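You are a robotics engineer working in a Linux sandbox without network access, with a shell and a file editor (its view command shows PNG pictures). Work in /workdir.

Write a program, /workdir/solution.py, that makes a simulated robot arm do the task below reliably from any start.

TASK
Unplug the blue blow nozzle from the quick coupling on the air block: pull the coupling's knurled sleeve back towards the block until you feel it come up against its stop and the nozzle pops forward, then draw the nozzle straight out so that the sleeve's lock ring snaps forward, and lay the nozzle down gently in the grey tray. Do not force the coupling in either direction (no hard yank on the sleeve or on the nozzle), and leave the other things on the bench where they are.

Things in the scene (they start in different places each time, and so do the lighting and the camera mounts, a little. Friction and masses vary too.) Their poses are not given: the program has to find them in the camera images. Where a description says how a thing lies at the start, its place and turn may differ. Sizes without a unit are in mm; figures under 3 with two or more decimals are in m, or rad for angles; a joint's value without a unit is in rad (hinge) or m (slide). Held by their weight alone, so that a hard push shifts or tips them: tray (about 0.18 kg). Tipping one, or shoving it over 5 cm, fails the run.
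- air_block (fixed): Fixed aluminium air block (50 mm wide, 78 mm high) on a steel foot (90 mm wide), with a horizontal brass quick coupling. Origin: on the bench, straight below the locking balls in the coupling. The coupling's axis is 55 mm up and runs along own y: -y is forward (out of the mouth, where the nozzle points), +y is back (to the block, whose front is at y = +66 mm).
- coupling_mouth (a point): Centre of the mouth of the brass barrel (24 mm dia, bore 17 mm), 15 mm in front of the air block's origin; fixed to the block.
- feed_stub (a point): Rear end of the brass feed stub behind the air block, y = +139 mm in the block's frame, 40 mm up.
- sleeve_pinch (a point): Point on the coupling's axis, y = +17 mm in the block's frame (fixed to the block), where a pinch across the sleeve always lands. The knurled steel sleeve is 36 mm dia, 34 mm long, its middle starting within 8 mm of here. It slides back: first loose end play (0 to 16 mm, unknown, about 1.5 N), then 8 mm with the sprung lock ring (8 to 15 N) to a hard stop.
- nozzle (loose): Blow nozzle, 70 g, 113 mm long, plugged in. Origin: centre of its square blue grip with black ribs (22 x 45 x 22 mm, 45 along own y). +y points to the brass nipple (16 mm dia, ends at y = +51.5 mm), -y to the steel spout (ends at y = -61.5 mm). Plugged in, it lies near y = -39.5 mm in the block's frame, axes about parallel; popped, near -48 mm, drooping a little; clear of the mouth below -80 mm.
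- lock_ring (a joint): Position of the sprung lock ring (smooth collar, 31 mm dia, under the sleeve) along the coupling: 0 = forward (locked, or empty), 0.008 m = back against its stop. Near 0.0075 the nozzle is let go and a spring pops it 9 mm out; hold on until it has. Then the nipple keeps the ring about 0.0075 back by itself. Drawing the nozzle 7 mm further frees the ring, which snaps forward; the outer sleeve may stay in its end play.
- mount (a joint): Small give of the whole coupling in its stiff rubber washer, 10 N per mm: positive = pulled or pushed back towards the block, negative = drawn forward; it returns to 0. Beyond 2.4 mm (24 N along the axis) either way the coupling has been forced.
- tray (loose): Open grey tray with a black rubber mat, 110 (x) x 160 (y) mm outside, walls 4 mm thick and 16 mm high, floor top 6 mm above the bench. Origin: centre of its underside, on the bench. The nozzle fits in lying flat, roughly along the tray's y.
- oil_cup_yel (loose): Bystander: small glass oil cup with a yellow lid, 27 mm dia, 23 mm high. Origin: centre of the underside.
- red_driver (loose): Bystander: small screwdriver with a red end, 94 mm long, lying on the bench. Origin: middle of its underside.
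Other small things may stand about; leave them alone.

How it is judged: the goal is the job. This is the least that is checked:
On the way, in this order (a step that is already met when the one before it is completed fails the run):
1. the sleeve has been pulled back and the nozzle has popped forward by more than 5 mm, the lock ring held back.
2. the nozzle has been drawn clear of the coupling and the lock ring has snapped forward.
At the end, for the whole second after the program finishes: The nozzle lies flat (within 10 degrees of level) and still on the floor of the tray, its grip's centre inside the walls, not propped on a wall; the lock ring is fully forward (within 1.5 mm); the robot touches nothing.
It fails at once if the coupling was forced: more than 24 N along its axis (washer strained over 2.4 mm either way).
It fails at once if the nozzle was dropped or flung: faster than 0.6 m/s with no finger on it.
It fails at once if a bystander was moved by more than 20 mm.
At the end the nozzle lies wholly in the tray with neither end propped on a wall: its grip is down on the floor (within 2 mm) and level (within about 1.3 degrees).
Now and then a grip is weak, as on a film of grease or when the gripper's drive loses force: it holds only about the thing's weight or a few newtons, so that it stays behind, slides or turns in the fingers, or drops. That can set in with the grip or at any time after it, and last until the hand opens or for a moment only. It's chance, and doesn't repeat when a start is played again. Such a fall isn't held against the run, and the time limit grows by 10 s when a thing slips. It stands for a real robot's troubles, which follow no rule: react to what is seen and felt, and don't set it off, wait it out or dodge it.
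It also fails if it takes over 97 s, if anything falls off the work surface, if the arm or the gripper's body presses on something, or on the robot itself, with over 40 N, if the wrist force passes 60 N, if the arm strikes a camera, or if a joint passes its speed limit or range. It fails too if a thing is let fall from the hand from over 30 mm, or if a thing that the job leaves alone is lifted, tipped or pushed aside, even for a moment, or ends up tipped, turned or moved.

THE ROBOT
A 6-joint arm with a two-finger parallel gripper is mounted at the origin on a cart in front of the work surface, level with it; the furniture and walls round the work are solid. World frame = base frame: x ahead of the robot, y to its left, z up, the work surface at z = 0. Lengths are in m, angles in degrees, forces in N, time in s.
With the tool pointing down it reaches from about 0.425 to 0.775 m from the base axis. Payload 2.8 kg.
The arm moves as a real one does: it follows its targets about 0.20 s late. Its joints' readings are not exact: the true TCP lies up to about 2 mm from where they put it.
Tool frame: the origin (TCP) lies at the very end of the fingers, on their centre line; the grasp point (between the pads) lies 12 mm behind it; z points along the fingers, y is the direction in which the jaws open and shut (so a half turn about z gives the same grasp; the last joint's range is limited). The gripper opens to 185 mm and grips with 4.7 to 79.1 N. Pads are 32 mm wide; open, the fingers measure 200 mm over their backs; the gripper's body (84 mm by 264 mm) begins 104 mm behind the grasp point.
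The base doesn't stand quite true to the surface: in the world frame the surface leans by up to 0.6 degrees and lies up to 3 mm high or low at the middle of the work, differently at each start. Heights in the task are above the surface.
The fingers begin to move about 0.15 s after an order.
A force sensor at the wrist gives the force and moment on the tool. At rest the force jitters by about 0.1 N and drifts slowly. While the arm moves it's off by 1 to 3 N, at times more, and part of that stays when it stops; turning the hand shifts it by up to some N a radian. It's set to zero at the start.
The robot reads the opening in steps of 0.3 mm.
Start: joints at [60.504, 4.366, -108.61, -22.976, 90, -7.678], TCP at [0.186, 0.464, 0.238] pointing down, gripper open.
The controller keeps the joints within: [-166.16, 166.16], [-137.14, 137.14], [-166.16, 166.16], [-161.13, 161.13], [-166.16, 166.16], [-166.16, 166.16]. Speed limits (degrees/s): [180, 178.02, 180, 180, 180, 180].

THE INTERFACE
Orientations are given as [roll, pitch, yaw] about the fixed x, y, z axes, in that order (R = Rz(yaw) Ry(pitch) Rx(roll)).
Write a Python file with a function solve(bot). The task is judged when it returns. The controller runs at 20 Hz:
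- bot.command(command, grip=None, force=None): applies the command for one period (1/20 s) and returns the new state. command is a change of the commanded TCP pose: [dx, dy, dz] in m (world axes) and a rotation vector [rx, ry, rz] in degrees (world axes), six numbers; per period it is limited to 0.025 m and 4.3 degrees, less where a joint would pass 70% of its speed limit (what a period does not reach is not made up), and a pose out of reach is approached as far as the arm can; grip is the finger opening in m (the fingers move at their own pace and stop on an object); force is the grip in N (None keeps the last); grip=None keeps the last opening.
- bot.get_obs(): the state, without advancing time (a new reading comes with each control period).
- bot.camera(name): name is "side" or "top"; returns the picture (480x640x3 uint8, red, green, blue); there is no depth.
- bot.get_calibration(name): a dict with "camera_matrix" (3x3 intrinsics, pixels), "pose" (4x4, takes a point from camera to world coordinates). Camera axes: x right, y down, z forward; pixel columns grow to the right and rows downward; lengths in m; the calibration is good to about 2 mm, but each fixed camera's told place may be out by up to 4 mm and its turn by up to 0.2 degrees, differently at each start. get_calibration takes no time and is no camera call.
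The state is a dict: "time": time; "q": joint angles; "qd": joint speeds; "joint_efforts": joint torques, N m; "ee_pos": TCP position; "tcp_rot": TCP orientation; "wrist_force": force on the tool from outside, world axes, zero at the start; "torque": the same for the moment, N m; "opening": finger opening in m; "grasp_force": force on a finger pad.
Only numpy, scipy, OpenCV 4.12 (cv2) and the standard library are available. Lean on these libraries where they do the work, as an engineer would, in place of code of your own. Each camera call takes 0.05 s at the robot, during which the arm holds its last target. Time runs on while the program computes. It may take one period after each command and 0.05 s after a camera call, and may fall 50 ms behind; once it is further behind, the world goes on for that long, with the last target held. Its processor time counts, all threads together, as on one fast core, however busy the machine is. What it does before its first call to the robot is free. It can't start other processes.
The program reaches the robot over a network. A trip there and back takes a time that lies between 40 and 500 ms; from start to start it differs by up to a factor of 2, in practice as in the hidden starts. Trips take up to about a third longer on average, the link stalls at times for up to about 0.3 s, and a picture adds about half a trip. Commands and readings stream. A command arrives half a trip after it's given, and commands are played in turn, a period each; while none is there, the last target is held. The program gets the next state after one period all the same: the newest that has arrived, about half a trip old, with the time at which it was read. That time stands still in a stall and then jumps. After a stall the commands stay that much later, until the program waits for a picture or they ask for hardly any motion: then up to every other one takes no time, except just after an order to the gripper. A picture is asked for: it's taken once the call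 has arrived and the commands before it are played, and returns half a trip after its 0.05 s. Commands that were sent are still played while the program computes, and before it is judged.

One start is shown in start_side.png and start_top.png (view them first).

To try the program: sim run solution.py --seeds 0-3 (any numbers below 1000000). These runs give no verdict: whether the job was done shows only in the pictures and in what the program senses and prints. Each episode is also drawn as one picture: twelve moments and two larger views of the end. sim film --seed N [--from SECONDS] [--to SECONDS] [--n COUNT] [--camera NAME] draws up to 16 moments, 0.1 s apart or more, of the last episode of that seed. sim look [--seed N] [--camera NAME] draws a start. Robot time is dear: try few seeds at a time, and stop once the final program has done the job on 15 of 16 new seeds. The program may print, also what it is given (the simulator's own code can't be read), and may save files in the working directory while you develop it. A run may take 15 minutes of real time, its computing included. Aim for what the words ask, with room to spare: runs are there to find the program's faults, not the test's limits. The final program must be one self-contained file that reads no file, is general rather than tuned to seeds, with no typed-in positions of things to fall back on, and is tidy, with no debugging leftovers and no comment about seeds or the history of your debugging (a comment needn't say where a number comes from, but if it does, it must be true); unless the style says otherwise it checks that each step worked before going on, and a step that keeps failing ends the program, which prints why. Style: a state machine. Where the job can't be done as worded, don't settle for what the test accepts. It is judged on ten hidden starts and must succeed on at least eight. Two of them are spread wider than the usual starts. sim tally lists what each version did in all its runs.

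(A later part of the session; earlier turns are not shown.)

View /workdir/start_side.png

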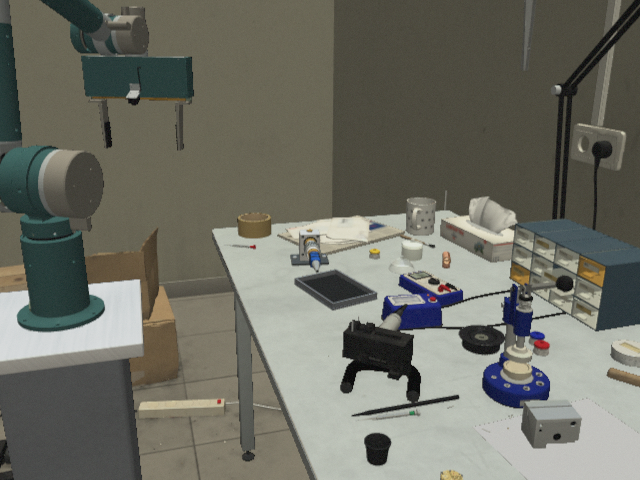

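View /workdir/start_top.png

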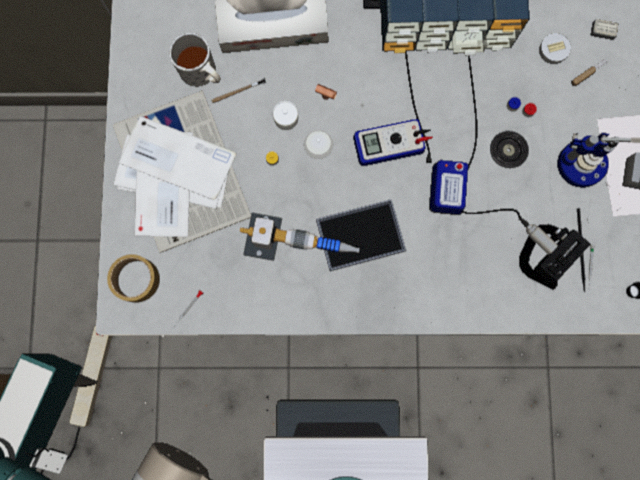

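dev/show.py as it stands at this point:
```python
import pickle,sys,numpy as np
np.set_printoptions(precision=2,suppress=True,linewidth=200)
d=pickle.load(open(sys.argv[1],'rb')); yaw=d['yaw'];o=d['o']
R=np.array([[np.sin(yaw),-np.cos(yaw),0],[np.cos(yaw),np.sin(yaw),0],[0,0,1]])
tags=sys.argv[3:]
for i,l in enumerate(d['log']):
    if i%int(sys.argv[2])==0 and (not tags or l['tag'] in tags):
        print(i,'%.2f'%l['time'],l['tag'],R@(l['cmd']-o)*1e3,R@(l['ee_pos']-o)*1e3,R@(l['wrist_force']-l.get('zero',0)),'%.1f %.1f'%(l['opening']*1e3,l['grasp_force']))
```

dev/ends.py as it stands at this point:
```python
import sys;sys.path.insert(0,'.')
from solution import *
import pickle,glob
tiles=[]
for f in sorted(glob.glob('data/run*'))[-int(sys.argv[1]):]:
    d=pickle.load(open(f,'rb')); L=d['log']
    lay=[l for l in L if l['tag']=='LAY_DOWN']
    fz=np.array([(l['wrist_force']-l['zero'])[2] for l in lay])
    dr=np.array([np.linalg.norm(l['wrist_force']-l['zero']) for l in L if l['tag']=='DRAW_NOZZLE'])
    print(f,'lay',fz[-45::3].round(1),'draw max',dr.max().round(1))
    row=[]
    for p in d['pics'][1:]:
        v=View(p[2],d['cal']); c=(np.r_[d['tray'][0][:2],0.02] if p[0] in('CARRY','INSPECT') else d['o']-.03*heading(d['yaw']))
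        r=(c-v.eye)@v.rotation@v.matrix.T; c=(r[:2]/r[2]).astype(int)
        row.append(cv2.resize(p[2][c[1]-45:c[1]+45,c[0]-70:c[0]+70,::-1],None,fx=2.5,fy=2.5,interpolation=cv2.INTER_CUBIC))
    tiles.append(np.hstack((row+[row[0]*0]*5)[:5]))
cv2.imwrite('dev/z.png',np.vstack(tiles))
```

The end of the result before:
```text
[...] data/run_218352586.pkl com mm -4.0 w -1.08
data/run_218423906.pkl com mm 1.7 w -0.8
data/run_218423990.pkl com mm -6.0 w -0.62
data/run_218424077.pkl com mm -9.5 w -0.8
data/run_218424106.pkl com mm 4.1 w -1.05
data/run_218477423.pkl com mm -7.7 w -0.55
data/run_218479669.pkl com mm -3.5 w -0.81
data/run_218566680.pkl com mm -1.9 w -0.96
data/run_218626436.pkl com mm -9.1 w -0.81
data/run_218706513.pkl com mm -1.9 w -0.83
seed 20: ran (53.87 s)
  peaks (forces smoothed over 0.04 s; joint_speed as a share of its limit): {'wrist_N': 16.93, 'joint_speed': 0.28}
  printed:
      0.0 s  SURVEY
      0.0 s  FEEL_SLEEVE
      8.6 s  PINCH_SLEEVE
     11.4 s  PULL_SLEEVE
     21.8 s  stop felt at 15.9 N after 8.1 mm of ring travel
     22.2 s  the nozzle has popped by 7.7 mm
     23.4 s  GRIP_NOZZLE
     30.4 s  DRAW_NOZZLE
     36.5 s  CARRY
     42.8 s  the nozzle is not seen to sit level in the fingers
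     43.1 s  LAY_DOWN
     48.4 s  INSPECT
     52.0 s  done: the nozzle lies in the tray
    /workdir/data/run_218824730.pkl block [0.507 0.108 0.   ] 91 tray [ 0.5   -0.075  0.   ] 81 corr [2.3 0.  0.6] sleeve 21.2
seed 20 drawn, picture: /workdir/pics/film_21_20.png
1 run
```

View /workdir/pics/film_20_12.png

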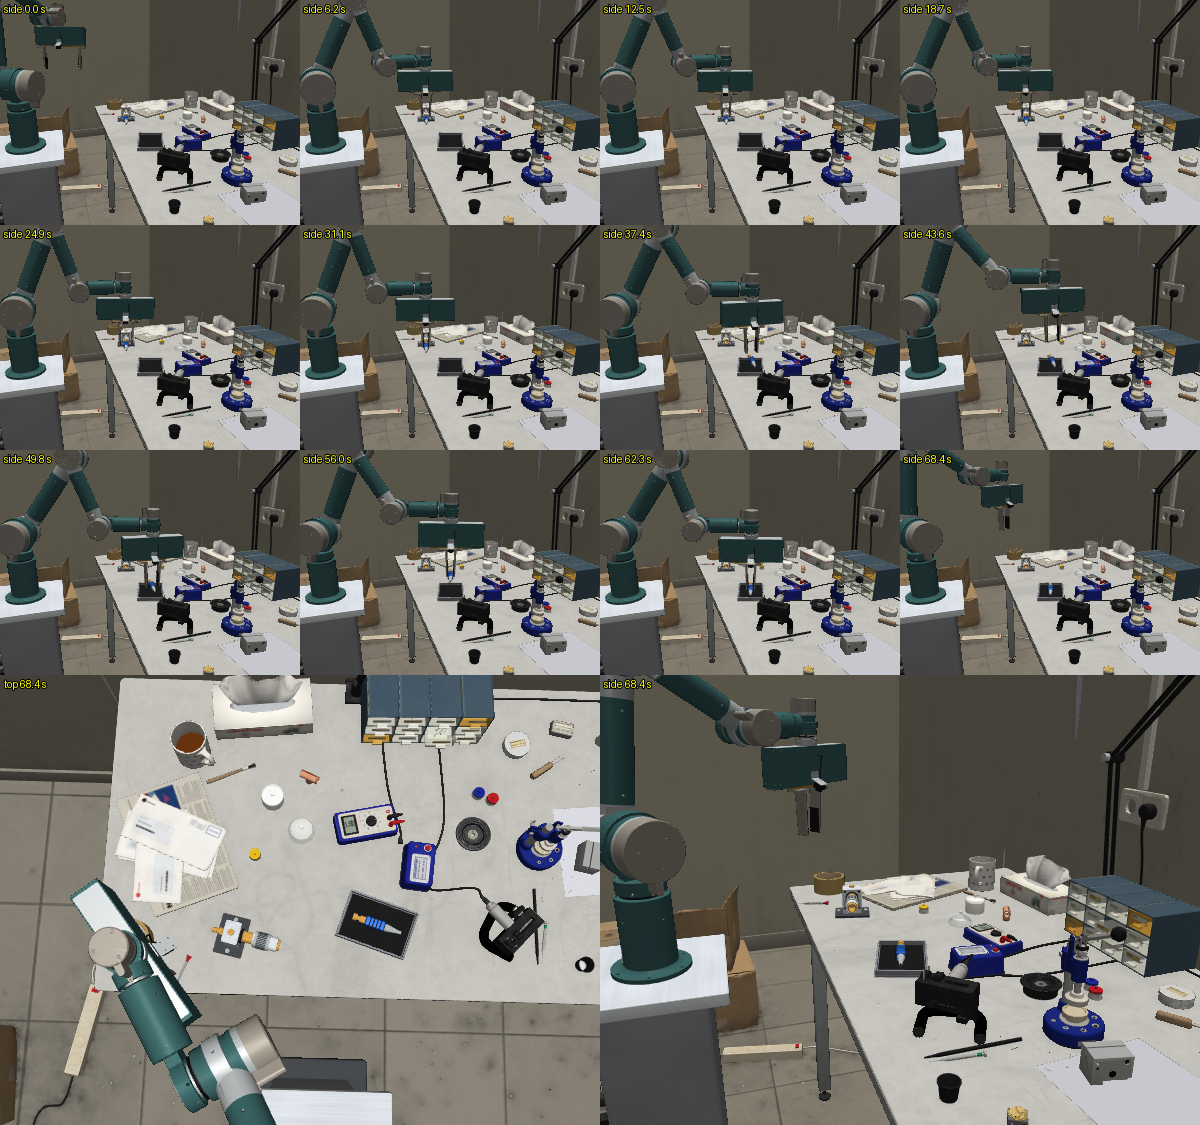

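```bash
cd /workdir; sim film --seed 20 --from 42.5 --to 49 --n 8 --camera side; python3 dev/show.py data/run_218824730.pkl 5 LAY_DOWN; python3 dev/ends.py 1 >/dev/null
```

```text
picture: /workdir/pics/part_0_20.png
720 43.27 LAY_DOWN [  -7.99 -186.37   25.16] [  -9.22 -194.77   26.35] [ 0.66  3.11 -2.86] 21.8 20.0
725 43.51 LAY_DOWN [  -4.58 -165.88   23.09] [  -8.86 -193.21   26.44] [ 0.88  3.24 -2.48] 21.8 20.0
730 43.77 LAY_DOWN [  -0.57 -141.72   20.64] [  -7.22 -184.14   26.53] [ 0.53  2.09 -3.27] 21.8 20.0
735 44.02 LAY_DOWN [   1.19 -131.15   19.57] [  -3.41 -163.29   25.18] [ 0.99  2.33 -2.41] 21.8 20.0
740 44.27 LAY_DOWN [   0.05 -138.02   19.16] [  -1.56 -141.43   20.81] [ 0.39  3.67 -3.04] 21.8 20.0
745 44.52 LAY_DOWN [  -1.65 -148.25   17.01] [  -0.88 -131.89   19.06] [ 0.48  3.44 -2.88] 21.8 20.0
750 44.77 LAY_DOWN [  -1.88 -149.63   16.56] [   0.5  -136.17   19.96] [ 0.32  3.49 -2.86] 21.8 20.0
755 44.99 LAY_DOWN [  -2.24 -151.77   15.81] [   1.11 -146.3    19.64] [ 0.37  2.83 -2.67] 21.8 10.0
760 45.26 LAY_DOWN [  -2.95 -156.04   14.  ] [  -0.95 -149.25   17.83] [ 0.54  3.18 -2.48] 21.8 10.0
765 45.52 LAY_DOWN [  -3.93 -161.93   10.81] [  -1.8  -151.44   16.72] [ 0.61  3.37 -2.6 ] 21.8 10.0
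770 45.77 LAY_DOWN [  -5.05 -168.68    5.96] [  -2.64 -155.68   14.78] [ 0.71  3.46 -2.59] 21.8 10.0
775 46.00 LAY_DOWN [  -6.16 -175.39   -0.57] [  -3.59 -161.08   11.8 ] [ 0.99  3.19 -2.63] 21.8 10.0
780 46.22 LAY_DOWN [  -7.13 -181.21   -8.43] [  -4.52 -166.81    7.84] [ 0.49  3.42 -2.95] 21.8 10.0
785 46.52 LAY_DOWN [  -7.86 -185.59  -16.9 ] [  -5.86 -174.8     0.23] [ 0.57  3.44 -2.76] 21.8 10.0
790 46.77 LAY_DOWN [  -8.32 -188.36  -25.07] [  -6.18 -181.13   -6.8 ] [-0.87  1.1   3.82] 21.8 10.0
795 47.02 LAY_DOWN [  -8.55 -189.75  -32.06] [  -6.69 -185.78  -15.03] [0.54 1.04 3.21] 21.8 10.0
800 47.26 LAY_DOWN [  -8.63 -190.25  -37.18] [  -7.9  -188.04  -23.61] [0.54 1.17 1.72] 21.8 10.0
805 47.52 LAY_DOWN [  -8.65 -190.33  -39.97] [  -8.43 -189.37  -31.08] [0.23 1.65 1.38] 21.8 10.0
810 47.74 LAY_DOWN [  -8.65 -190.33  -40.43] [  -8.55 -189.86  -35.8 ] [0.56 1.75 1.46] 21.8 10.0
815 48.00 LAY_DOWN [  -8.65 -190.33  -40.43] [  -8.56 -190.03  -38.89] [0.36 1.69 0.68] 21.8 10.0
820 48.22 LAY_DOWN [  -8.65 -190.33  -40.43] [  -8.51 -190.05  -39.56] [-0.04  1.41  0.95] 21.8 10.0
```

View /workdir/pics/part_0_20.png

```bash
cd /workdir; cat solution.py
```

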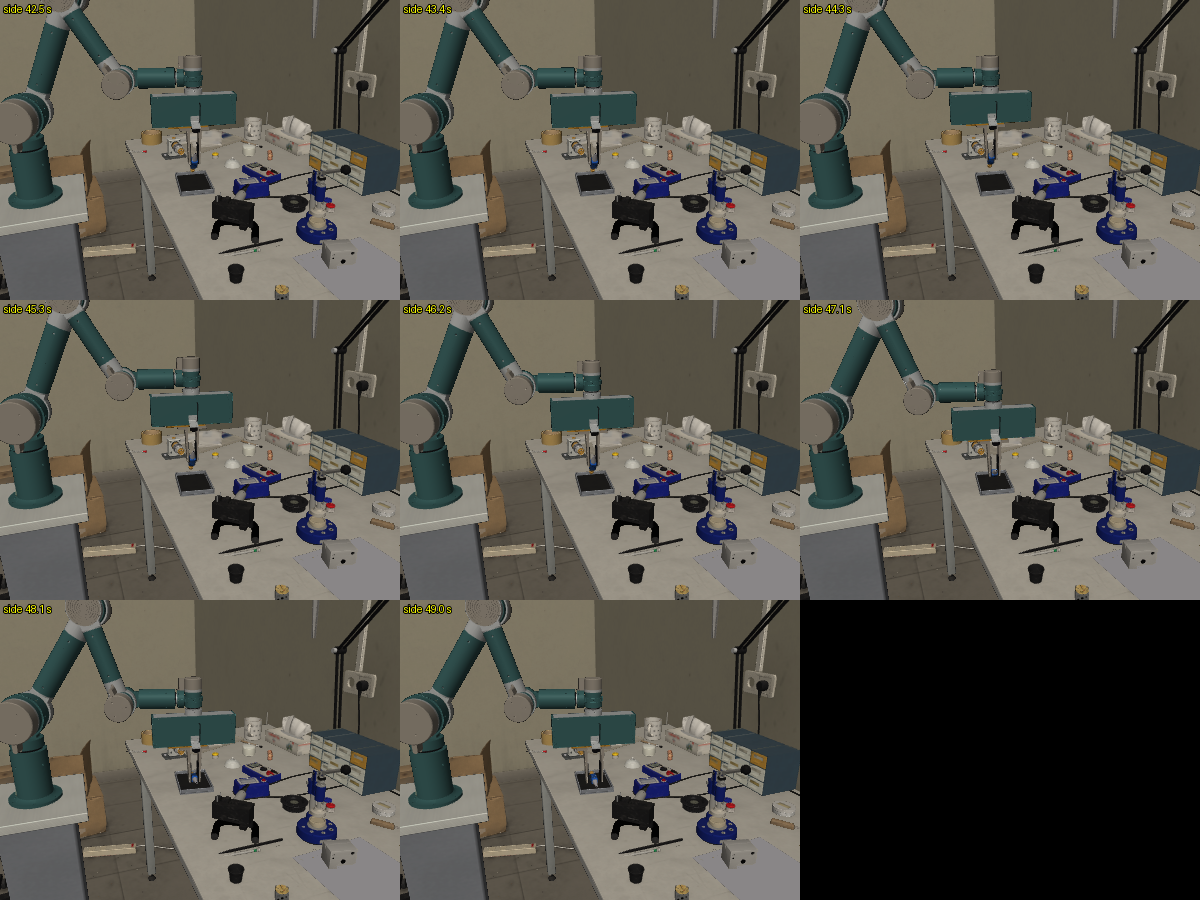

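```text
"""Unplug the blow nozzle from the quick coupling and lay it in the tray.

The top camera finds the things and confirms each step. Light pinches on the sleeve take out
the camera's error in side offset and height, and the wrist force governs every pull.
Units are m, rad, N and s.
"""
from collections import Counter, deque
from dataclasses import dataclass
from enum import Enum, auto

import cv2
import numpy as np

MM = 1e-3
UP = np.array([0.0, 0.0, 1.0])
PERIOD = 0.05

# Air block. Places along the coupling are y in the block's frame.
AXIS_HEIGHT = 55 * MM
MOUTH_Y = -15 * MM
PLUGGED_Y = -39.5 * MM
BARREL_Y = 57 * MM
BRASS_MARKS = np.array([[-13, 58], [57, 55], [90.3, 80], [124.8, 40]]) * MM  # y, z as seen from above
SLEEVE_READING = 34.7 * MM      # what the gripper reads when it is shut on the sleeve
SHOULDER_READING = 45 * MM      # on its shoulder it reads this less twice the fingertips' height over the axis
SLEEVE_STOP_Y = 34 * MM         # the sleeve's middle when it is right back
RING_TRAVEL = 8 * MM
WASHER_STIFFNESS = 10 / MM
PULL_STIFFNESS = 7 / MM         # washer and hand in series, against the TCP reading

# Nozzle (y from the centre of its grip) and tray.
GRIP_WIDTH = 22 * MM
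NIPPLE_END, SPOUT_END = 51.5 * MM, -61.5 * MM
NIPPLE_MIDDLE = 38 * MM
DROOP = 6 * MM                  # how much lower than level a popped nozzle's grip reaches
TRAY_INSIDE = np.array([102, 152]) * MM
TRAY_FLOOR, TRAY_RIM = 6 * MM, 16 * MM

# Handling.
LIGHT_GRIP, NOZZLE_GRIP, SLEEVE_GRIP = 5.0, 20.0, 40.0
SLEEVE_DEPTH, NOZZLE_DEPTH = 10 * MM, 7 * MM    # fingertips below the axis
PULL_CAP = 20.0                 # a pull slows to nothing at this force
PULL_GAIN = 0.21 * MM           # pulling speed per newton below the cap
YIELD_GAIN = 0.06 * MM          # sideways speed per newton of side load
TOUCH_FORCE = 2.5
HOVER_HEIGHT, CARRY_HEIGHT = 110 * MM, 80 * MM
MAX_VISITS = 4

BLUE_LEVEL, BRASS_LEVEL = 0.35, 0.36


class Failure(Exception):
    """The job cannot go on; the message says why."""


def heading(yaw):
    return np.array([np.cos(yaw), np.sin(yaw), 0.0])


def azimuth(vector):
    return np.arctan2(vector[1], vector[0])


@dataclass
class Frame:
    """An upright frame whose y axis has the heading `yaw`."""
    origin: np.ndarray
    yaw: float

    @property
    def axes(self):
        return np.array([heading(self.yaw - np.pi / 2), heading(self.yaw), UP])

    def world(self, local):
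        return self.origin + np.asarray(local) @ self.axes

    def local(self, point):
        return (point - self.origin) @ self.axes.T


# ---------------------------------------------------------------- seeing

class View:
    """A calibrated picture as maps of blueness, brassiness and lightness (bench = 1)."""

    def __init__(self, picture, calibration):
        self.matrix = np.array(calibration["camera_matrix"], float)
        pose = np.array(calibration["pose"], float)
        self.rotation, self.eye = pose[:3, :3], pose[:3, 3]
        picture = picture.astype(np.float32)
        in_reach = np.stack(np.meshgrid(np.linspace(0.43, 0.77, 30), np.linspace(-0.3, 0.3, 40), 0.0), -1)
        colours = self.sample(picture, in_reach[:, :, 0]).reshape(-1, 3)
        white = np.median(colours[colours.sum(1) >= np.median(colours.sum(1))], axis=0)
        r, g, b = cv2.split(picture / white)
        self.blue = (b - (r + g) / 2) * (g - r > 0.15 * (b - r))     # azure, not navy
        self.brass = (r - b) * (g - b > 0.3 * (r - b))               # yellowish, not red
        self.light = (r + g + b) / 3

    def sample(self, image, points):
        """The image's values at a 2-D grid of world points."""
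        rays = (points - self.eye) @ self.rotation @ self.matrix.T
        return cv2.remap(image, (rays[..., :2] / rays[..., 2:]).astype(np.float32), None, cv2.INTER_LINEAR)

    def lift(self, pixels, height):
        """The world points at the given height that the pixels show."""
        pixels = np.asarray(pixels, float)
        rays = np.concatenate([pixels, np.ones_like(pixels[..., :1])], -1)
        rays = rays @ np.linalg.inv(self.matrix).T @ self.rotation.T
        return self.eye + rays * (height - self.eye[2]) / rays[..., 2:]

    def profile(self, image, frame, ys, height):
        """The image's mean over a 10 mm wide strip, at each y of the frame."""
        grid = np.stack(np.meshgrid(np.linspace(-5 * MM, 5 * MM, 6), ys, height), -1)[:, :, 0]
        return self.sample(image, frame.world(grid)).mean(axis=1)

    def blue_grips(self):
        """Pixel centres of the blue patches as large as the nozzle's grip, ribs bridged."""
        mask = cv2.morphologyEx((self.blue > BLUE_LEVEL).astype(np.uint8), cv2.MORPH_CLOSE, np.ones((3, 3)))
        return patch_centres(mask, 90, 400)

    def brass_parts(self):
        return patch_centres((self.brass > BRASS_LEVEL).astype(np.uint8), 8, 250)


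def patch_centres(mask, smallest, largest):
    _, _, stats, centres = cv2.connectedComponentsWithStats(mask)
    area = stats[:, cv2.CC_STAT_AREA]
    return centres[(area >= smallest) & (area <= largest)]


def find_block(view):
    """The block's frame, fitted to the plugged-in grip and the brass parts in line with it."""
    brass = view.brass_parts()
    best = []
    for grip in view.lift(view.blue_grips(), AXIS_HEIGHT):
        for towards in view.lift(brass, AXIS_HEIGHT) - grip:
            length = np.linalg.norm(towards)
            if abs(length - (BARREL_Y - PLUGGED_Y)) > 8 * MM:
                continue
            matches = [(PLUGGED_Y, *grip[:2])]
            for y, z in BRASS_MARKS:
                seen = view.lift(brass, z)[:, :2]
                miss = np.linalg.norm(seen - (grip + (y - PLUGGED_Y) * towards / length)[:2], axis=1)
                if miss.min() < 5 * MM:
                    matches.append((y, *seen[miss.argmin()]))
            best = max(best, matches, key=len)
    if len(best) < 4:
        return None
    ys, points = np.array(best)[:, 0], np.array(best)[:, 1:]
    yaw = azimuth(np.polyfit(ys, points, 1)[0])
    return Frame(np.append(points.mean(axis=0), 0.0) - ys.mean() * heading(yaw), yaw)


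def find_tray(view):
    """The tray's frame, from the dark rectangle that best fits the size of its mat."""
    best, best_miss = None, 14 * MM
    for level in (0.2, 0.3, 0.4):
        mask = cv2.morphologyEx((view.light < level).astype(np.uint8), cv2.MORPH_OPEN, np.ones((5, 5)))
        for contour in cv2.findContours(mask, cv2.RETR_LIST, cv2.CHAIN_APPROX_SIMPLE)[0]:
            outline = view.lift(contour[:, 0], TRAY_FLOOR + 5 * MM)[:, :2].astype(np.float32)
            centre, size, angle = cv2.minAreaRect(outline)
            miss = np.abs(np.sort(size) - TRAY_INSIDE).max()
            if miss < best_miss and cv2.contourArea(outline) > 0.7 * np.prod(size):
                yaw = np.radians(angle + (90 if size[1] > size[0] else 0))
                best, best_miss = Frame(np.append(centre, 0.0), yaw), miss
    return best


def find_loose_nozzle(view, height):
    """The frame of a nozzle lying with its axis at this height: a grip with a nipple beside it."""
    best, best_miss = None, 10 * MM
    for grip in view.lift(view.blue_grips(), height):
        for towards in view.lift(view.brass_parts(), height) - grip:
            miss = abs(np.linalg.norm(towards) - NIPPLE_MIDDLE)
            frame = Frame(grip, azimuth(towards))
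            ends = np.array([-18, 18]) * MM
            if miss < best_miss and view.profile(view.blue, frame, ends, 0.0).min() > BLUE_LEVEL / 2:
                best, best_miss = frame, miss
    return best


def sleeve_middle(view, block):
    """The y of the sleeve's dark knurled band."""
    ys = np.arange(-8, 46, 0.5) * MM
    band = np.ones(42) / 42
    light = view.profile(view.light, block, ys, AXIS_HEIGHT + 17 * MM)
    return np.convolve(ys, band, "valid")[np.convolve(light, band, "valid").argmin()]


def first_seen(view, image, level, frame, start, stop, height):
    """The first y from start to stop at which the image passes the level, or nan."""
    ys = np.linspace(start, stop, 200)
    hits = ys[view.profile(image, frame, ys, height) > level]
    return hits[0] if len(hits) else np.nan


def grip_front(view, block):
    """The y of the front edge of the blue grip, if that lies on the coupling's axis."""
    return first_seen(view, view.blue, BLUE_LEVEL, block, -100 * MM, -45 * MM, AXIS_HEIGHT + 9 * MM)


def ring_rear(view, block):
    """The y at which the brass barrel comes out from under the lock ring."""
    return first_seen(view, view.brass, BRASS_LEVEL, block, 36 * MM, 64 * MM, AXIS_HEIGHT + 13 * MM)


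# ---------------------------------------------------------------- moving

class Arm:
    """The arm with its tool pointing down; `yaw` is the heading along the pads."""

    def __init__(self, bot):
        self.bot = bot
        self.readings = deque([bot.get_obs()], maxlen=4)
        self.target, self.yaw = self.position, np.radians(self.state["tcp_rot"][2])
        self.wrist_offset = np.radians(self.state["q"][5]) + self.yaw - azimuth(self.target)
        self.force_zero = np.zeros(3)
        self.stale_periods = 0

    @property
    def state(self):
        return self.readings[-1]

    @property
    def position(self):
        return np.array(self.state["ee_pos"])

    @property
    def force(self):
        return self.state["wrist_force"] - self.force_zero

    @property
    def opening(self):
        return self.state["opening"]

    def recent(self, key):
        return np.array([reading[key] for reading in self.readings])

    def tare(self):
        self.force_zero = self.recent("wrist_force").mean(axis=0)

    def step(self, shift=np.zeros(3), turn=0.0, grip=None, force=None):
        state = self.bot.command([*shift, 0.0, 0.0, np.degrees(turn)], grip=grip, force=force)
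        self.target = self.target + shift
        self.yaw += turn
        if state["time"] > self.state["time"]:
            self.readings.append(state)
            self.stale_periods = 0
        else:
            self.stale_periods += 1

    def pause(self, seconds):
        for _ in range(round(seconds / PERIOD)):
            self.step()

    def wait_for(self, condition, seconds):
        for _ in range(round(seconds / PERIOD)):
            self.step()
            if condition():
                return True
        return False

    def follow(self, path, yaw, seconds):
        """Stream path(0..1) with a smooth start and end, turning to yaw on the way."""
        first_yaw = self.yaw
        count = int(np.ceil(max(seconds, abs(yaw - first_yaw) / 0.7, 0.3) / PERIOD))
        for share in (1 - np.cos(np.linspace(0, np.pi, count + 1)[1:])) / 2:
            self.step(path(share) - self.target, first_yaw + share * (yaw - first_yaw) - self.yaw)

    def move(self, goal, speed=0.07):
        """A straight move at this mean speed."""
        start = self.target
        self.follow(lambda share: start + share * (goal - start), self.yaw, np.linalg.norm(goal - start) / speed)

    def rise(self, height):
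        self.move(self.target + max(height - self.target[2], 0.0) * UP)

    def swing(self, goal, yaw, speed=0.22):
        """A move in an arc round the base, to the nearer of the two equivalent yaws that the wrist allows."""
        a, b = (np.array([np.hypot(*p[:2]), azimuth(p), p[2]]) for p in (self.target, goal))
        yaws = yaw + np.pi * np.arange(-3, 4)
        last_joint = self.wrist_offset + b[1] - yaws
        yaw = min(yaws[np.abs(last_joint) < np.radians(158)], key=lambda option: abs(option - self.yaw))

        def path(share):
            radius, angle, height = a + share * (b - a)
            return radius * heading(angle) + height * UP

        length = np.linalg.norm((b - a) * [1.0, max(a[0], b[0]), 1.0])
        self.follow(path, yaw, max(length / speed, 0.8))

    def settle(self):
        """Wait until the hand is reported at rest on its target."""
        def arrived():
            return (np.linalg.norm(self.position - self.target) < 2 * MM
                    and np.ptp(self.recent("ee_pos"), axis=0).max() < 0.2 * MM)

        self.pause(0.6)
        if not self.wait_for(arrived, 4.0):
            raise Failure(f"the hand does not get to {self.target.round(3)}")

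    def run_in(self, goal, direction):
        """Arrive moving in this direction, so that no joint's friction holds back a pull that follows."""
        self.move(goal - 3 * MM * direction)
        self.move(goal, speed=0.008)

    def creep(self, velocity):
        """One period of slow motion, held back while no fresh readings come."""
        self.step(velocity * PERIOD * (self.stale_periods < 2))

    def pull(self, direction, top_speed=np.inf):
        """One period of pulling, slower as the load rises and giving way to side loads."""
        load = -self.force @ direction
        speed = np.clip(PULL_GAIN * (PULL_CAP - max(load, 0.0)), 0.0, top_speed)
        self.creep(speed * direction + YIELD_GAIN * (self.force + load * direction))

    def feel_down(self, lowest, speed):
        """Sink until something is touched and stay there. Returns the height, or None."""
        self.tare()
        while self.target[2] > lowest and self.force[2] < TOUCH_FORCE:
            self.creep(-speed * UP)
        if self.force[2] < TOUCH_FORCE and not self.wait_for(lambda: self.force[2] >= TOUCH_FORCE, 1.0):
            return None
        height = self.position[2]
        self.step((height - self.target[2]) * UP)
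        return height

    def shut(self, force):
        """Shut the fingers and wait until they are reported to have stopped."""
        self.tare()
        before = self.opening
        self.step(grip=0.0, force=force)
        self.wait_for(lambda: self.opening < before - MM and np.ptp(self.recent("opening")) < 0.4 * MM, 2.5)

    def open(self, width):
        self.step(grip=width)
        self.pause(0.4)

    def look(self, camera="top"):
        return View(self.bot.camera(camera), self.bot.get_calibration(camera))


# ---------------------------------------------------------------- the job

class State(Enum):
    SURVEY = auto()
    FEEL_SLEEVE = auto()
    PINCH_SLEEVE = auto()
    PULL_SLEEVE = auto()
    GRIP_NOZZLE = auto()
    DRAW_NOZZLE = auto()
    CARRY = auto()
    LAY_DOWN = auto()
    INSPECT = auto()
    PICK_UP = auto()
    DONE = auto()


class Job:
    """One method for each state; each does its step, checks it and returns the next state."""

    def __init__(self, bot):
        self.arm = Arm(bot)
        self.block = self.tray = self.loose = None      # frames as the top camera sees them
        self.correction = np.zeros(3)                   # from a seen place to where the hand finds it
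        self.gauged = False                             # the correction has been measured
        self.sleeve_y = self.nozzle_y = None
        self.locked_front = self.locked_ring = None     # edges as seen with the nozzle plugged in
        self.nipple_turn = 0.0                          # heading of the held nozzle less the hand's
        self.tip_clearance = None                       # fingertips above the held nozzle's underside
        self.askew = False                              # the held nozzle may have turned in the fingers
        self.aside = np.radians(25)                     # how far the arm swings out of the view

    def run(self):
        state, visits = State.SURVEY, Counter()
        while state is not State.DONE:
            visits[state] += 1
            if visits[state] > MAX_VISITS + 2 * (state is State.INSPECT):
                raise Failure(f"{state.name} was tried {visits[state] - 1} times without getting the job done")
            self.say(state.name)
            state = getattr(self, state.name.lower())()
        self.say("done: the nozzle lies in the tray")

    def say(self, text):
        print(f"{self.arm.state['time']:5.1f} s  {text}")

    @property
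    def coupling(self):
        """The frame on the coupling's axis, as the hand finds it."""
        return Frame(self.block.origin + self.correction + AXIS_HEIGHT * UP, self.block.yaw)

    def above_bench(self, height):
        return self.correction[2] + height

    def hover_over(self, point, yaw, opening):
        height = self.above_bench(HOVER_HEIGHT)
        self.arm.step(grip=opening)
        self.arm.rise(height)
        self.arm.swing(np.append(point[:2], height), yaw)

    def work_at(self, spot, opening):
        """Come over this spot on the coupling, unless the open fingers straddle the coupling already."""
        if self.arm.target[2] > self.above_bench(AXIS_HEIGHT + 30 * MM):
            self.hover_over(spot, self.block.yaw, opening)

    def let_go(self, width):
        """Open the fingers, first taking back the lead that the load has put on the arm's target."""
        self.arm.move(self.arm.target + 0.7 * (self.arm.position - self.arm.target))
        self.arm.open(width)

    def grip_y(self, view):
        """The y of the nozzle in the coupling, or nan if it is not seen there."""
        return PLUGGED_Y + grip_front(view, self.block) - self.locked_front

    def ring_back(self, view):
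        """How far the lock ring is back, or nan if it is not seen."""
        return ring_rear(view, self.block) - self.locked_ring

    def holding(self):
        return self.arm.opening > 4 * MM

    def survey(self):
        view = self.arm.look()
        self.block, self.tray = find_block(view), find_tray(view)
        if self.block is None or self.tray is None:
            self.say(f"the {'block' if self.block is None else 'tray'} is not seen")
            return State.SURVEY
        self.sleeve_y = sleeve_middle(view, self.block)
        self.locked_front, self.locked_ring = grip_front(view, self.block), ring_rear(view, self.block)
        return State.SURVEY if np.isnan(self.locked_front + self.locked_ring) else State.FEEL_SLEEVE

    def pinch_lightly(self, height):
        """Pinch the sleeve with the fingertips this high over its axis. Returns the hand's place there."""
        spot = self.coupling.world([0.0, self.sleeve_y, height])
        self.work_at(spot, 65 * MM)
        self.arm.move(spot)
        self.arm.settle()
        self.arm.shut(LIGHT_GRIP)
        return self.coupling.local(self.arm.position)

    def feel_sleeve(self):
        """Find the coupling's true side offset and height from where the fingers stop on the sleeve."""
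        arm, across = self.arm, self.coupling.axes[0]
        place = self.pinch_lightly(-SLEEVE_DEPTH)
        gap, push = arm.opening - SLEEVE_READING, arm.force @ across
        arm.open(65 * MM)
        if not -2 * MM < gap < 28 * MM:
            self.say(f"the pinch is {gap / MM:+.1f} mm off the sleeve's width")
            return State.INSPECT
        self.correction += (place[0] + np.sign(push) * max(gap, 0.0) / 2 + push * 0.05 * MM) * across
        for _ in range(3):
            place = self.pinch_lightly(10.5 * MM)
            reading = arm.opening
            arm.open(50 * MM)
            self.correction[2] += place[2] - min((SHOULDER_READING - reading) / 2, 18 * MM)
            if 10 * MM < reading < SLEEVE_READING - MM:
                self.gauged = True
                return State.PINCH_SLEEVE
        raise Failure("the sleeve's shoulder is not felt")

    def pinch_sleeve(self):
        arm = self.arm
        spot = self.coupling.world([0.0, self.sleeve_y - 3 * MM, -SLEEVE_DEPTH])
        self.work_at(spot, 52 * MM)
        arm.run_in(spot, heading(self.block.yaw))
        arm.settle()
        arm.shut(LIGHT_GRIP)
        if abs(arm.opening - SLEEVE_READING) > 1.5 * MM:
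            self.say(f"not centred on the sleeve (opening {arm.opening / MM:.1f} mm)")
            arm.open(65 * MM)
            return State.FEEL_SLEEVE
        arm.step(force=SLEEVE_GRIP)
        arm.pause(0.3)
        return State.PULL_SLEEVE

    def pull_to_stop(self):
        """Pull the sleeve back. True once its stop is felt: a steep rise in load after the ring's travel."""
        arm, back = self.arm, heading(self.block.yaw)
        start, deadline = arm.position, arm.state["time"] + 25.0
        farthest = SLEEVE_STOP_Y - self.sleeve_y + 5 * MM
        travels, loads = [], []
        ring_start, ring = None, 0.0
        while arm.state["time"] < deadline:
            arm.pull(back, top_speed=0.9 * MM if ring > RING_TRAVEL - 1.7 * MM else np.inf)
            travel, load = (arm.position - start) @ back, -arm.force @ back
            travels.append(travel)
            loads.append(load)
            slid = travel - load / PULL_STIFFNESS
            if ring_start is None and load > 5.0:
                ring_start = slid
            ring = 0.0 if ring_start is None else slid - ring_start
            rise = load - loads[np.argmax(np.array(travels) > travel - 0.5 * MM)]
            if (ring > RING_TRAVEL - 0.7 * MM and rise > 2.2) or load > PULL_CAP - 1.0:
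                self.say(f"stop felt at {load:.1f} N after {ring / MM:.1f} mm of ring travel")
                return True
            if travel > farthest - (RING_TRAVEL if ring_start is None else 0.0) or load < max(loads) - 5.0:
                self.say("the fingers slip on the sleeve")
                return False
        self.say("the sleeve does not get to its stop")
        return False

    def pull_sleeve(self):
        """Hold the sleeve against its stop until the nozzle is seen to have popped."""
        popped = False
        if self.pull_to_stop():
            for _ in range(2):
                self.arm.pause(0.4)
                give = -self.arm.force @ heading(self.block.yaw) / WASHER_STIFFNESS
                self.nozzle_y = self.grip_y(self.arm.look()) - give
                popped = self.nozzle_y < PLUGGED_Y - 5 * MM
                if popped:
                    self.say(f"the nozzle has popped by {(PLUGGED_Y - self.nozzle_y) / MM:.1f} mm")
                    break
        self.let_go(52 * MM)
        return State.GRIP_NOZZLE if popped else State.INSPECT

    def grip_nozzle(self):
        arm = self.arm
        spot = self.coupling.world([0.0, self.nozzle_y, -NOZZLE_DEPTH])
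        self.work_at(spot, 52 * MM)
        arm.run_in(spot, -heading(self.block.yaw))
        arm.settle()
        arm.shut(NOZZLE_GRIP)
        if abs(arm.opening - GRIP_WIDTH) > 3 * MM:
            self.say(f"not on the nozzle's grip (opening {arm.opening / MM:.1f} mm)")
            arm.open(52 * MM)
            return State.INSPECT
        self.nipple_turn = self.block.yaw - arm.yaw
        self.tip_clearance = GRIP_WIDTH / 2 - NOZZLE_DEPTH + DROOP
        return State.DRAW_NOZZLE

    def draw_nozzle(self):
        """Draw by feel until the ring is freed, see that it has snapped, and draw on until clear."""
        arm, forward = self.arm, -heading(self.block.yaw)
        start, deadline = arm.position, arm.state["time"] + 12.0
        while (arm.position - start) @ forward < 8 * MM:
            arm.pull(forward)
            if -arm.force @ forward > 14.0 or arm.state["time"] > deadline:
                self.say("the nozzle does not come")
                self.let_go(52 * MM)
                return State.INSPECT
        arm.move(arm.target + (22 * MM - (arm.target - start) @ forward) * forward, speed=0.012)
        arm.pause(0.3)
        if self.ring_back(arm.look()) > RING_TRAVEL / 2:
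            self.say("the ring is still back: the nozzle has stayed behind")
            arm.open(52 * MM)
            return State.GRIP_NOZZLE
        for further in (18 * MM, 12 * MM, 12 * MM):
            arm.move(arm.target + further * forward, speed=0.025)
            arm.pause(0.3)
            view = arm.look()
            in_mouth = first_seen(view, view.brass, BRASS_LEVEL, self.block,
                                  MOUTH_Y - 5 * MM, MOUTH_Y - 11 * MM, AXIS_HEIGHT + 5 * MM)
            arm.step()
            if not self.holding():
                self.say("the nozzle has slipped out of the fingers")
                arm.open(52 * MM)
                return State.INSPECT
            if np.isnan(in_mouth):
                return State.CARRY
        raise Failure("the nozzle does not come clear of the coupling")

    def carry(self):
        """Bring the nozzle over the middle of the tray, allowing for how it sits in the fingers."""
        arm = self.arm
        height = self.above_bench(CARRY_HEIGHT)
        middle = np.append((self.tray.origin + self.correction)[:2], height)
        arm.rise(height)
        arm.swing(middle, self.tray.yaw, speed=0.11)
        arm.pause(0.3)
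        view = arm.look()
        arm.step()
        if not self.holding():
            self.say("the nozzle has slipped out of the fingers")
            return State.INSPECT
        held = Frame(middle - self.correction, arm.yaw + self.nipple_turn)
        nipple_end = first_seen(view, view.brass, BRASS_LEVEL, held, 100 * MM, 20 * MM, NOZZLE_DEPTH)
        self.askew = not 40 * MM < nipple_end < 80 * MM
        if self.askew:
            self.say("the nozzle is not seen to sit level in the fingers")
            nipple_end = NIPPLE_END
        arm.move(middle - (nipple_end - (NIPPLE_END - SPOUT_END) / 2) * heading(held.yaw))
        return State.LAY_DOWN

    def lay_down(self):
        """Lower the nozzle until the floor is felt, bed it down in a light grip and let go."""
        arm, floor = self.arm, self.above_bench(TRAY_FLOOR)
        bedded = np.append(arm.target[:2], floor + 8 * MM)
        if self.askew:
            self.lay_over(bedded)
        else:
            expected = floor + self.tip_clearance
            arm.move(np.append(arm.target[:2], expected + 6 * MM), speed=0.04)
            arm.settle()
            height = arm.feel_down(floor - 4 * MM, speed=1.5 * MM)
            self.say("the tray's floor is not felt" if height is None
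                     else f"floor felt {(height - expected) / MM:+.1f} mm from where expected")
            bedded[2] = min(bedded[2], arm.target[2] - 0.5 * MM)
            arm.step(force=LIGHT_GRIP)
            arm.move(bedded, speed=0.008)
        arm.pause(0.3)
        arm.open(max(arm.opening, GRIP_WIDTH) + 18 * MM)
        return State.INSPECT

    def lay_over(self, end):
        """Come down in a quarter circle, which rolls a nozzle hanging nipple down on to its side."""
        arm, radius = self.arm, 60 * MM
        to_nipple = heading(arm.yaw + self.nipple_turn)

        def path(share):
            angle = share * np.pi / 2
            return end + radius * ((1 - np.sin(angle)) * to_nipple + np.cos(angle) * UP)

        arm.move(path(0.0))
        arm.follow(lambda share: path(0.2 * share), arm.yaw, 0.6)
        arm.step(force=2 * LIGHT_GRIP)
        arm.follow(lambda share: path(0.2 + 0.8 * share), arm.yaw, 3.0)

    def inspect(self):
        """Take the arm out of the view and go on from wherever the nozzle turns out to be."""
        arm = self.arm
        aside = max(azimuth(self.block.origin), azimuth(self.tray.origin)) + self.aside
        arm.rise(self.above_bench(HOVER_HEIGHT))
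        arm.swing(0.5 * heading(aside) + 0.2 * UP, aside + np.pi / 2)
        arm.pause(0.2)
        view = arm.look()
        self.nozzle_y = self.grip_y(view)
        if self.nozzle_y > -70 * MM and self.nozzle_is_at_axis_height():
            self.sleeve_y = sleeve_middle(view, self.block)
            if self.nozzle_y < PLUGGED_Y - 5 * MM:
                return State.GRIP_NOZZLE
            return State.PINCH_SLEEVE if self.gauged else State.FEEL_SLEEVE
        self.tray = find_tray(view) or self.tray
        self.loose = find_loose_nozzle(view, TRAY_FLOOR + GRIP_WIDTH / 2)
        if self.loose is None:
            self.say("the nozzle is not seen")
            self.aside = min(self.aside + np.radians(15), np.radians(55))
            return State.INSPECT
        ends = self.tray.local(self.loose.world([[0, NIPPLE_END, 0], [0, SPOUT_END, 0]]))[:, :2]
        if (np.abs(ends) > TRAY_INSIDE / 2 - 3 * MM).any():
            self.say("the nozzle does not lie clear of the walls in the tray")
            return State.PICK_UP
        if not abs(self.ring_back(view)) < 3 * MM:
            raise Failure("the nozzle is in the tray but the lock ring is not seen to be forward")
        return State.DONE

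    def nozzle_is_at_axis_height(self):
        """Tell a nozzle in the coupling from one lying below it, with the side camera."""
        side = self.arm.look("side")
        ys = self.nozzle_y + np.linspace(-15, 15, 16) * MM
        blue = cv2.dilate(side.blue, np.ones((5, 5)))
        return side.profile(blue, self.block, ys, AXIS_HEIGHT + 5 * MM).mean() > 0.28

    def pick_up(self):
        """Take the nozzle up from where it has fallen."""
        arm = self.arm
        spot = self.loose.origin + self.correction
        on_tray = (np.abs(self.tray.local(self.loose.origin)[:2]) < TRAY_INSIDE / 2 + 10 * MM).all()
        support = self.above_bench(TRAY_FLOOR * on_tray)
        self.hover_over(spot, self.loose.yaw, 46 * MM)
        arm.move(np.append(spot[:2], self.above_bench(TRAY_RIM + 5 * MM)), speed=0.05)
        arm.settle()
        if arm.feel_down(support + 7 * MM, speed=1.7 * MM) is not None:
            arm.move(arm.target + MM * UP)
        arm.shut(NOZZLE_GRIP)
        if abs(arm.opening - GRIP_WIDTH) > 3 * MM:
            self.say(f"not on the nozzle's grip (opening {arm.opening / MM:.1f} mm)")
            arm.open(46 * MM)
            return State.INSPECT
        self.nipple_turn = np.pi * np.round((self.loose.yaw - arm.yaw) / np.pi)
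        self.tip_clearance = arm.target[2] - support
        return State.CARRY


def solve(bot):
    try:
        Job(bot).run()
    except Failure as reason:
        print(f"gave up: {reason}")
```

```bash
cd /workdir; python3 - <<'E'
s=open('solution.py').read()
def rep(a,b):
    global s
    assert s.count(a)==1,(s.count(a),a)
    s=s.replace(a,b)
def between(a,b,new):
    global s
    i=s.index(a); j=s.index(b,i); s=s[:i]+new+s[j:]
rep('''        if not self.wait_for(arrived, 4.0):
            raise Failure(f"the hand does not get to {self.target.round(3)}")
''','''        if not self.wait_for(arrived, 2.5):
            if np.linalg.norm(self.position - self.target) > 8 * MM:
                raise Failure(f"the hand does not get to {self.target.round(3)}")
            self.target = self.position
''')
rep("LIGHT_GRIP, NOZZLE_GRIP, SLEEVE_GRIP = 5.0, 20.0, 40.0","LIGHT_GRIP, LAYING_GRIP, NOZZLE_GRIP, SLEEVE_GRIP = 5.0, 10.0, 20.0, 40.0")
rep("MAX_VISITS = 4\n","MAX_VISITS = 5                  # of any one state\n")
rep("MAX_VISITS + 2 * (state is State.INSPECT):","MAX_VISITS:")
rep("{visits[state] - 1} times","{MAX_VISITS} times")
rep("SHOULDER_READING = 45 * MM      # on its shoulder it reads this less twice the fingertips' height over the axis\n",
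    "SHOULDER_READING = 45 * MM      # on the sleeve's shoulder: reading + 2 * fingertip height over the axis\n")
between("    def holding(self):","    def survey",'''    def take_grip(self):
        """Shut on the nozzle. True if the fingers stop at the width of its grip; else they open again."""
        self.arm.shut(NOZZLE_GRIP)
        if abs(self.arm.opening - GRIP_WIDTH) < 3 * MM:
            return True
        self.say(f"not on the nozzle's grip (opening {self.arm.opening / MM:.1f} mm)")
        self.arm.open(50 * MM)
        return False

    def nozzle_lost(self):
        lost = self.arm.opening < 4 * MM
        if lost:
            self.say("the nozzle has slipped out of the fingers")
        return lost

    def nozzle_is_at_axis_height(self):
        """Tell a nozzle in the coupling from one lying below it, with the side camera."""
        side = self.arm.look("side")
        ys = self.nozzle_y + np.linspace(-15, 15, 16) * MM
        blue = cv2.dilate(side.blue, np.ones((5, 5)))
        return side.profile(blue, self.block, ys, AXIS_HEIGHT + 5 * MM).mean() > 0.28

''')
i=s.rindex("    def nozzle_is_at_axis_height"); s=s[:i]+s[s.index("    def pick_up"):]
for w in (52,46):
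    rep('''        arm.shut(NOZZLE_GRIP)
        if abs(arm.opening - GRIP_WIDTH) > 3 * MM:
            self.say(f"not on the nozzle's grip (opening {arm.opening / MM:.1f} mm)")
            arm.open(%d * MM)
            return State.INSPECT
'''%w,'''        if not self.take_grip():
            return State.INSPECT
''')
between("        for further in (18","    def inspect",'''        for further in (18 * MM, 14 * MM, 14 * MM):
            arm.move(arm.target + further * forward, speed=0.025)
            arm.pause(0.3)
            view = arm.look()
            if self.nozzle_lost():
                return State.INSPECT
            if mouth_is_clear(view, self.block):
                return State.CARRY
            if arm.opening < GRIP_WIDTH - 3 * MM:
                self.say("the fingers have slid off the nozzle's grip")
                arm.open(52 * MM)
                return State.INSPECT
        raise Failure("the nozzle does not come clear of the coupling")

    def carry(self):
        """Bring the nozzle over the middle of the tray, allowing for how it sits in the fingers."""
        arm = self.arm
        height = self.above_bench(CARRY_HEIGHT)
        middle = np.append((self.tray.origin + self.correction)[:2], height)
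        arm.rise(height)
        arm.swing(middle, self.tray.yaw, speed=0.11)
        arm.pause(0.3)
        view = arm.look()
        if self.nozzle_lost():
            return State.INSPECT
        held = Frame(middle - self.correction, arm.yaw + self.nipple_turn)
        nipple_end = first_seen(view, view.brass, BRASS_LEVEL, held, 80 * MM, 20 * MM, NOZZLE_DEPTH)
        self.askew = not 40 * MM < nipple_end < 78 * MM
        if self.askew:
            self.say("the nozzle is not seen to sit level in the fingers")
            nipple_end = NIPPLE_END
        arm.move(middle - (nipple_end - (NIPPLE_END - SPOUT_END) / 2) * heading(held.yaw))
        return State.LOWER

    def lower(self):
        """Come down as far as is safe even if the nozzle drops on the way and lies under the fingers."""
        arm = self.arm
        end = np.append(arm.target[:2], self.above_bench(TRAY_FLOOR + GRIP_WIDTH + 3 * MM))
        if self.askew:
            # A quarter ellipse rolls a hanging nozzle on to its side instead of standing it on end.
            sideways, above = 55 * MM * heading(arm.yaw + self.nipple_turn), arm.target - end

            def path(share):
                return end + (1 - np.sin(share * np.pi / 2)) * sideways + np.cos(share * np.pi / 2) * above

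            arm.move(path(0.0))
            arm.follow(path, arm.yaw, 3.0)
        else:
            arm.move(end, speed=0.04)
        arm.wait_for(lambda: arm.position[2] < end[2] + 1.5 * MM, 1.5)
        return State.INSPECT if self.nozzle_lost() else State.LAY_DOWN

    def lay_down(self):
        """Feel for the tray's floor, bed the nozzle down in a light grip and let go."""
        arm, floor = self.arm, self.above_bench(TRAY_FLOOR)
        arm.step(force=LAYING_GRIP)
        if not self.askew:
            expected = floor + self.tip_clearance
            arm.move(np.append(arm.target[:2], expected + 5 * MM), speed=0.015)
            arm.settle()
            if arm.feel_down(floor - 4 * MM, speed=1.5 * MM) is None:
                self.say("the tray's floor is not felt")
        arm.step(force=LIGHT_GRIP)
        arm.move(np.append(arm.target[:2], min(arm.target[2], floor + 8 * MM)), speed=0.01)
        arm.pause(0.3)
        arm.open(GRIP_WIDTH + 18 * MM)
        return State.INSPECT

''')
rep("    LAY_DOWN = auto()\n","    LOWER = auto()\n    LAY_DOWN = auto()\n")
rep('''        return View(self.bot.camera(camera), self.bot.get_calibration(camera))
''','''        """Take a picture, and a reading that is no older than the picture."""
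        picture = self.bot.camera(camera)
        self.step()
        return View(picture, self.bot.get_calibration(camera))
''')
rep('''        """Take a picture, and a reading that is no older than the picture."""''','''        """Take a picture and bring the readings up to date."""''')
rep('''# ---------------------------------------------------------------- moving''','''def mouth_is_clear(view, block):
    """True if no brass nipple shows just in front of the coupling's mouth."""
    ys = MOUTH_Y - np.arange(5, 12) * MM
    return view.profile(view.brass, block, ys, AXIS_HEIGHT + 5 * MM).max() < BRASS_LEVEL


# ---------------------------------------------------------------- moving''')
rep('''        """Sink until something is touched and stay there. Returns the height, or None."""''','''        """Sink until something is touched, and stay there. False if nothing is, down to `lowest`."""''')
rep('''            return None
        height = self.position[2]
        self.step((height - self.target[2]) * UP)
        return height
''','''            return False
        self.step((self.position[2] - self.target[2]) * UP)
        return True
''')
rep("if arm.feel_down(floor - 4 * MM, speed=1.5 * MM) is None:","if not arm.feel_down(floor - 4 * MM, speed=1.5 * MM):")
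rep("speed=1.7 * MM) is not None:","speed=1.7 * MM):")
rep("        self.arm.move(self.arm.target + 0.7","        self.arm.move(self.arm.target + 0.7")
rep('''    def pinch_sleeve(self):
''','''    def pinch_sleeve(self):
        """Pinch lightly to check that the hand is centred, then grip the sleeve firmly."""
''')
rep('''    def grip_nozzle(self):
''','''    def grip_nozzle(self):
        """Take the popped nozzle by its blue grip."""
''')
rep('''    def survey(self):
''','''    def survey(self):
        """Find the block, its sleeve and the tray, and note how the locked coupling looks."""
''')
rep('''        return State.SURVEY if np.isnan(self.locked_front + self.locked_ring) else State.FEEL_SLEEVE
''','''        if np.isnan([self.locked_front, self.locked_ring]).any():
            self.say("the edges of the grip and the lock ring are not seen")
            return State.SURVEY
        return State.FEEL_SLEEVE
''')
rep('''        self.let_go(52 * MM)
        return State.GRIP_NOZZLE if popped''','''            else:
                self.say("the nozzle is not seen to have popped")
        self.let_go(52 * MM)
        return State.GRIP_NOZZLE if popped''')
open('solution.py','w').write(s)
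E
for s in $(seq 40 99); do sim look --seed $s --camera top >/dev/null; done
cat > dev/t5.py <<'E'
import sys;sys.path.insert(0,'.')
from solution import *
import pickle,glob
cal=pickle.load(open(sorted(glob.glob('data/cap*'))[0],'rb'))['top_cal']
fs=sorted(glob.glob('pics/look_*.png'),key=lambda f:int(f[10:-4]))[4:]
print(len(fs)); R=[]
for i,f in enumerate(fs):
    im=cv2.imread(f)[...,::-1]
    v=View(im,cal); b=find_block(v); t=find_tray(v)
    if b is None or t is None: print('MISS',i,f,b,t); continue
    R.append([*b.origin[:2],np.degrees(b.yaw),*t.origin[:2],np.degrees(t.yaw)%180,v.profile(v.brass,b,np.array([.055,.058]),.067).mean(),v.profile(v.blue,b,np.arange(-60,-20)*MM,.064).max(),v.profile(v.light,t,np.array([-.01,.01]),.006).mean(),np.linalg.norm(t.origin-b.world([0,-.015,0])),grip_front(v,b)*1e3,ring_rear(v,b)*1e3,sleeve_middle(v,b)*1e3])
    for g in (.7,1.4):
        w=View(im,cal); w.blue*=g; w.brass*=g; w.light*=g
        b2=find_block(w); t2=find_tray(w)
        if b2 is None or t2 is None or abs(b2.yaw-b.yaw)>.012 or np.linalg.norm(t2.origin-t.origin)>.003: print('gain',g,i,b2 and np.degrees(b2.yaw-b.yaw).round(2),t2 is not None)
R=np.array(R); np.set_printoptions(precision=3,suppress=True,linewidth=200)
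print(R.min(0));print(np.median(R,0));print(R.max(0));print(R.argmin(0),R.argmax(0))
E
python3 dev/t5.py
```

```text
100
gain 1.4 20 0.08 False
gain 0.7 35 None True
gain 0.7 49 None True
gain 0.7 50 None True
gain 0.7 54 None True
MISS 71 pics/look_76.png Frame(origin=array([0.44126248, 0.18886051, 0.        ]), yaw=np.float64(1.631923965436074)) None
gain 0.7 79 None True
gain 1.4 79 -0.0 False
gain 0.7 81 None True
gain 0.7 83 None True
gain 0.7 84 None True
[  0.386  -0.041  68.993   0.382  -0.253  65.319   0.446   0.544   0.093   0.088 -62.688  44.583  10.25 ]
[  0.495   0.077  85.34    0.448  -0.129  87.285   0.598   0.758   0.124   0.211 -59.095  45.568  17.25 ]
[  0.645   0.185 108.253   0.56   -0.016 111.253   0.723   0.945   0.253   0.38  -56.884  46.834  25.75 ]
[64 43 78  4 60  6 83 78  5 26  7 22 69] [13  7 44 58 77 29 22 32 78  1 80 82 31]
```

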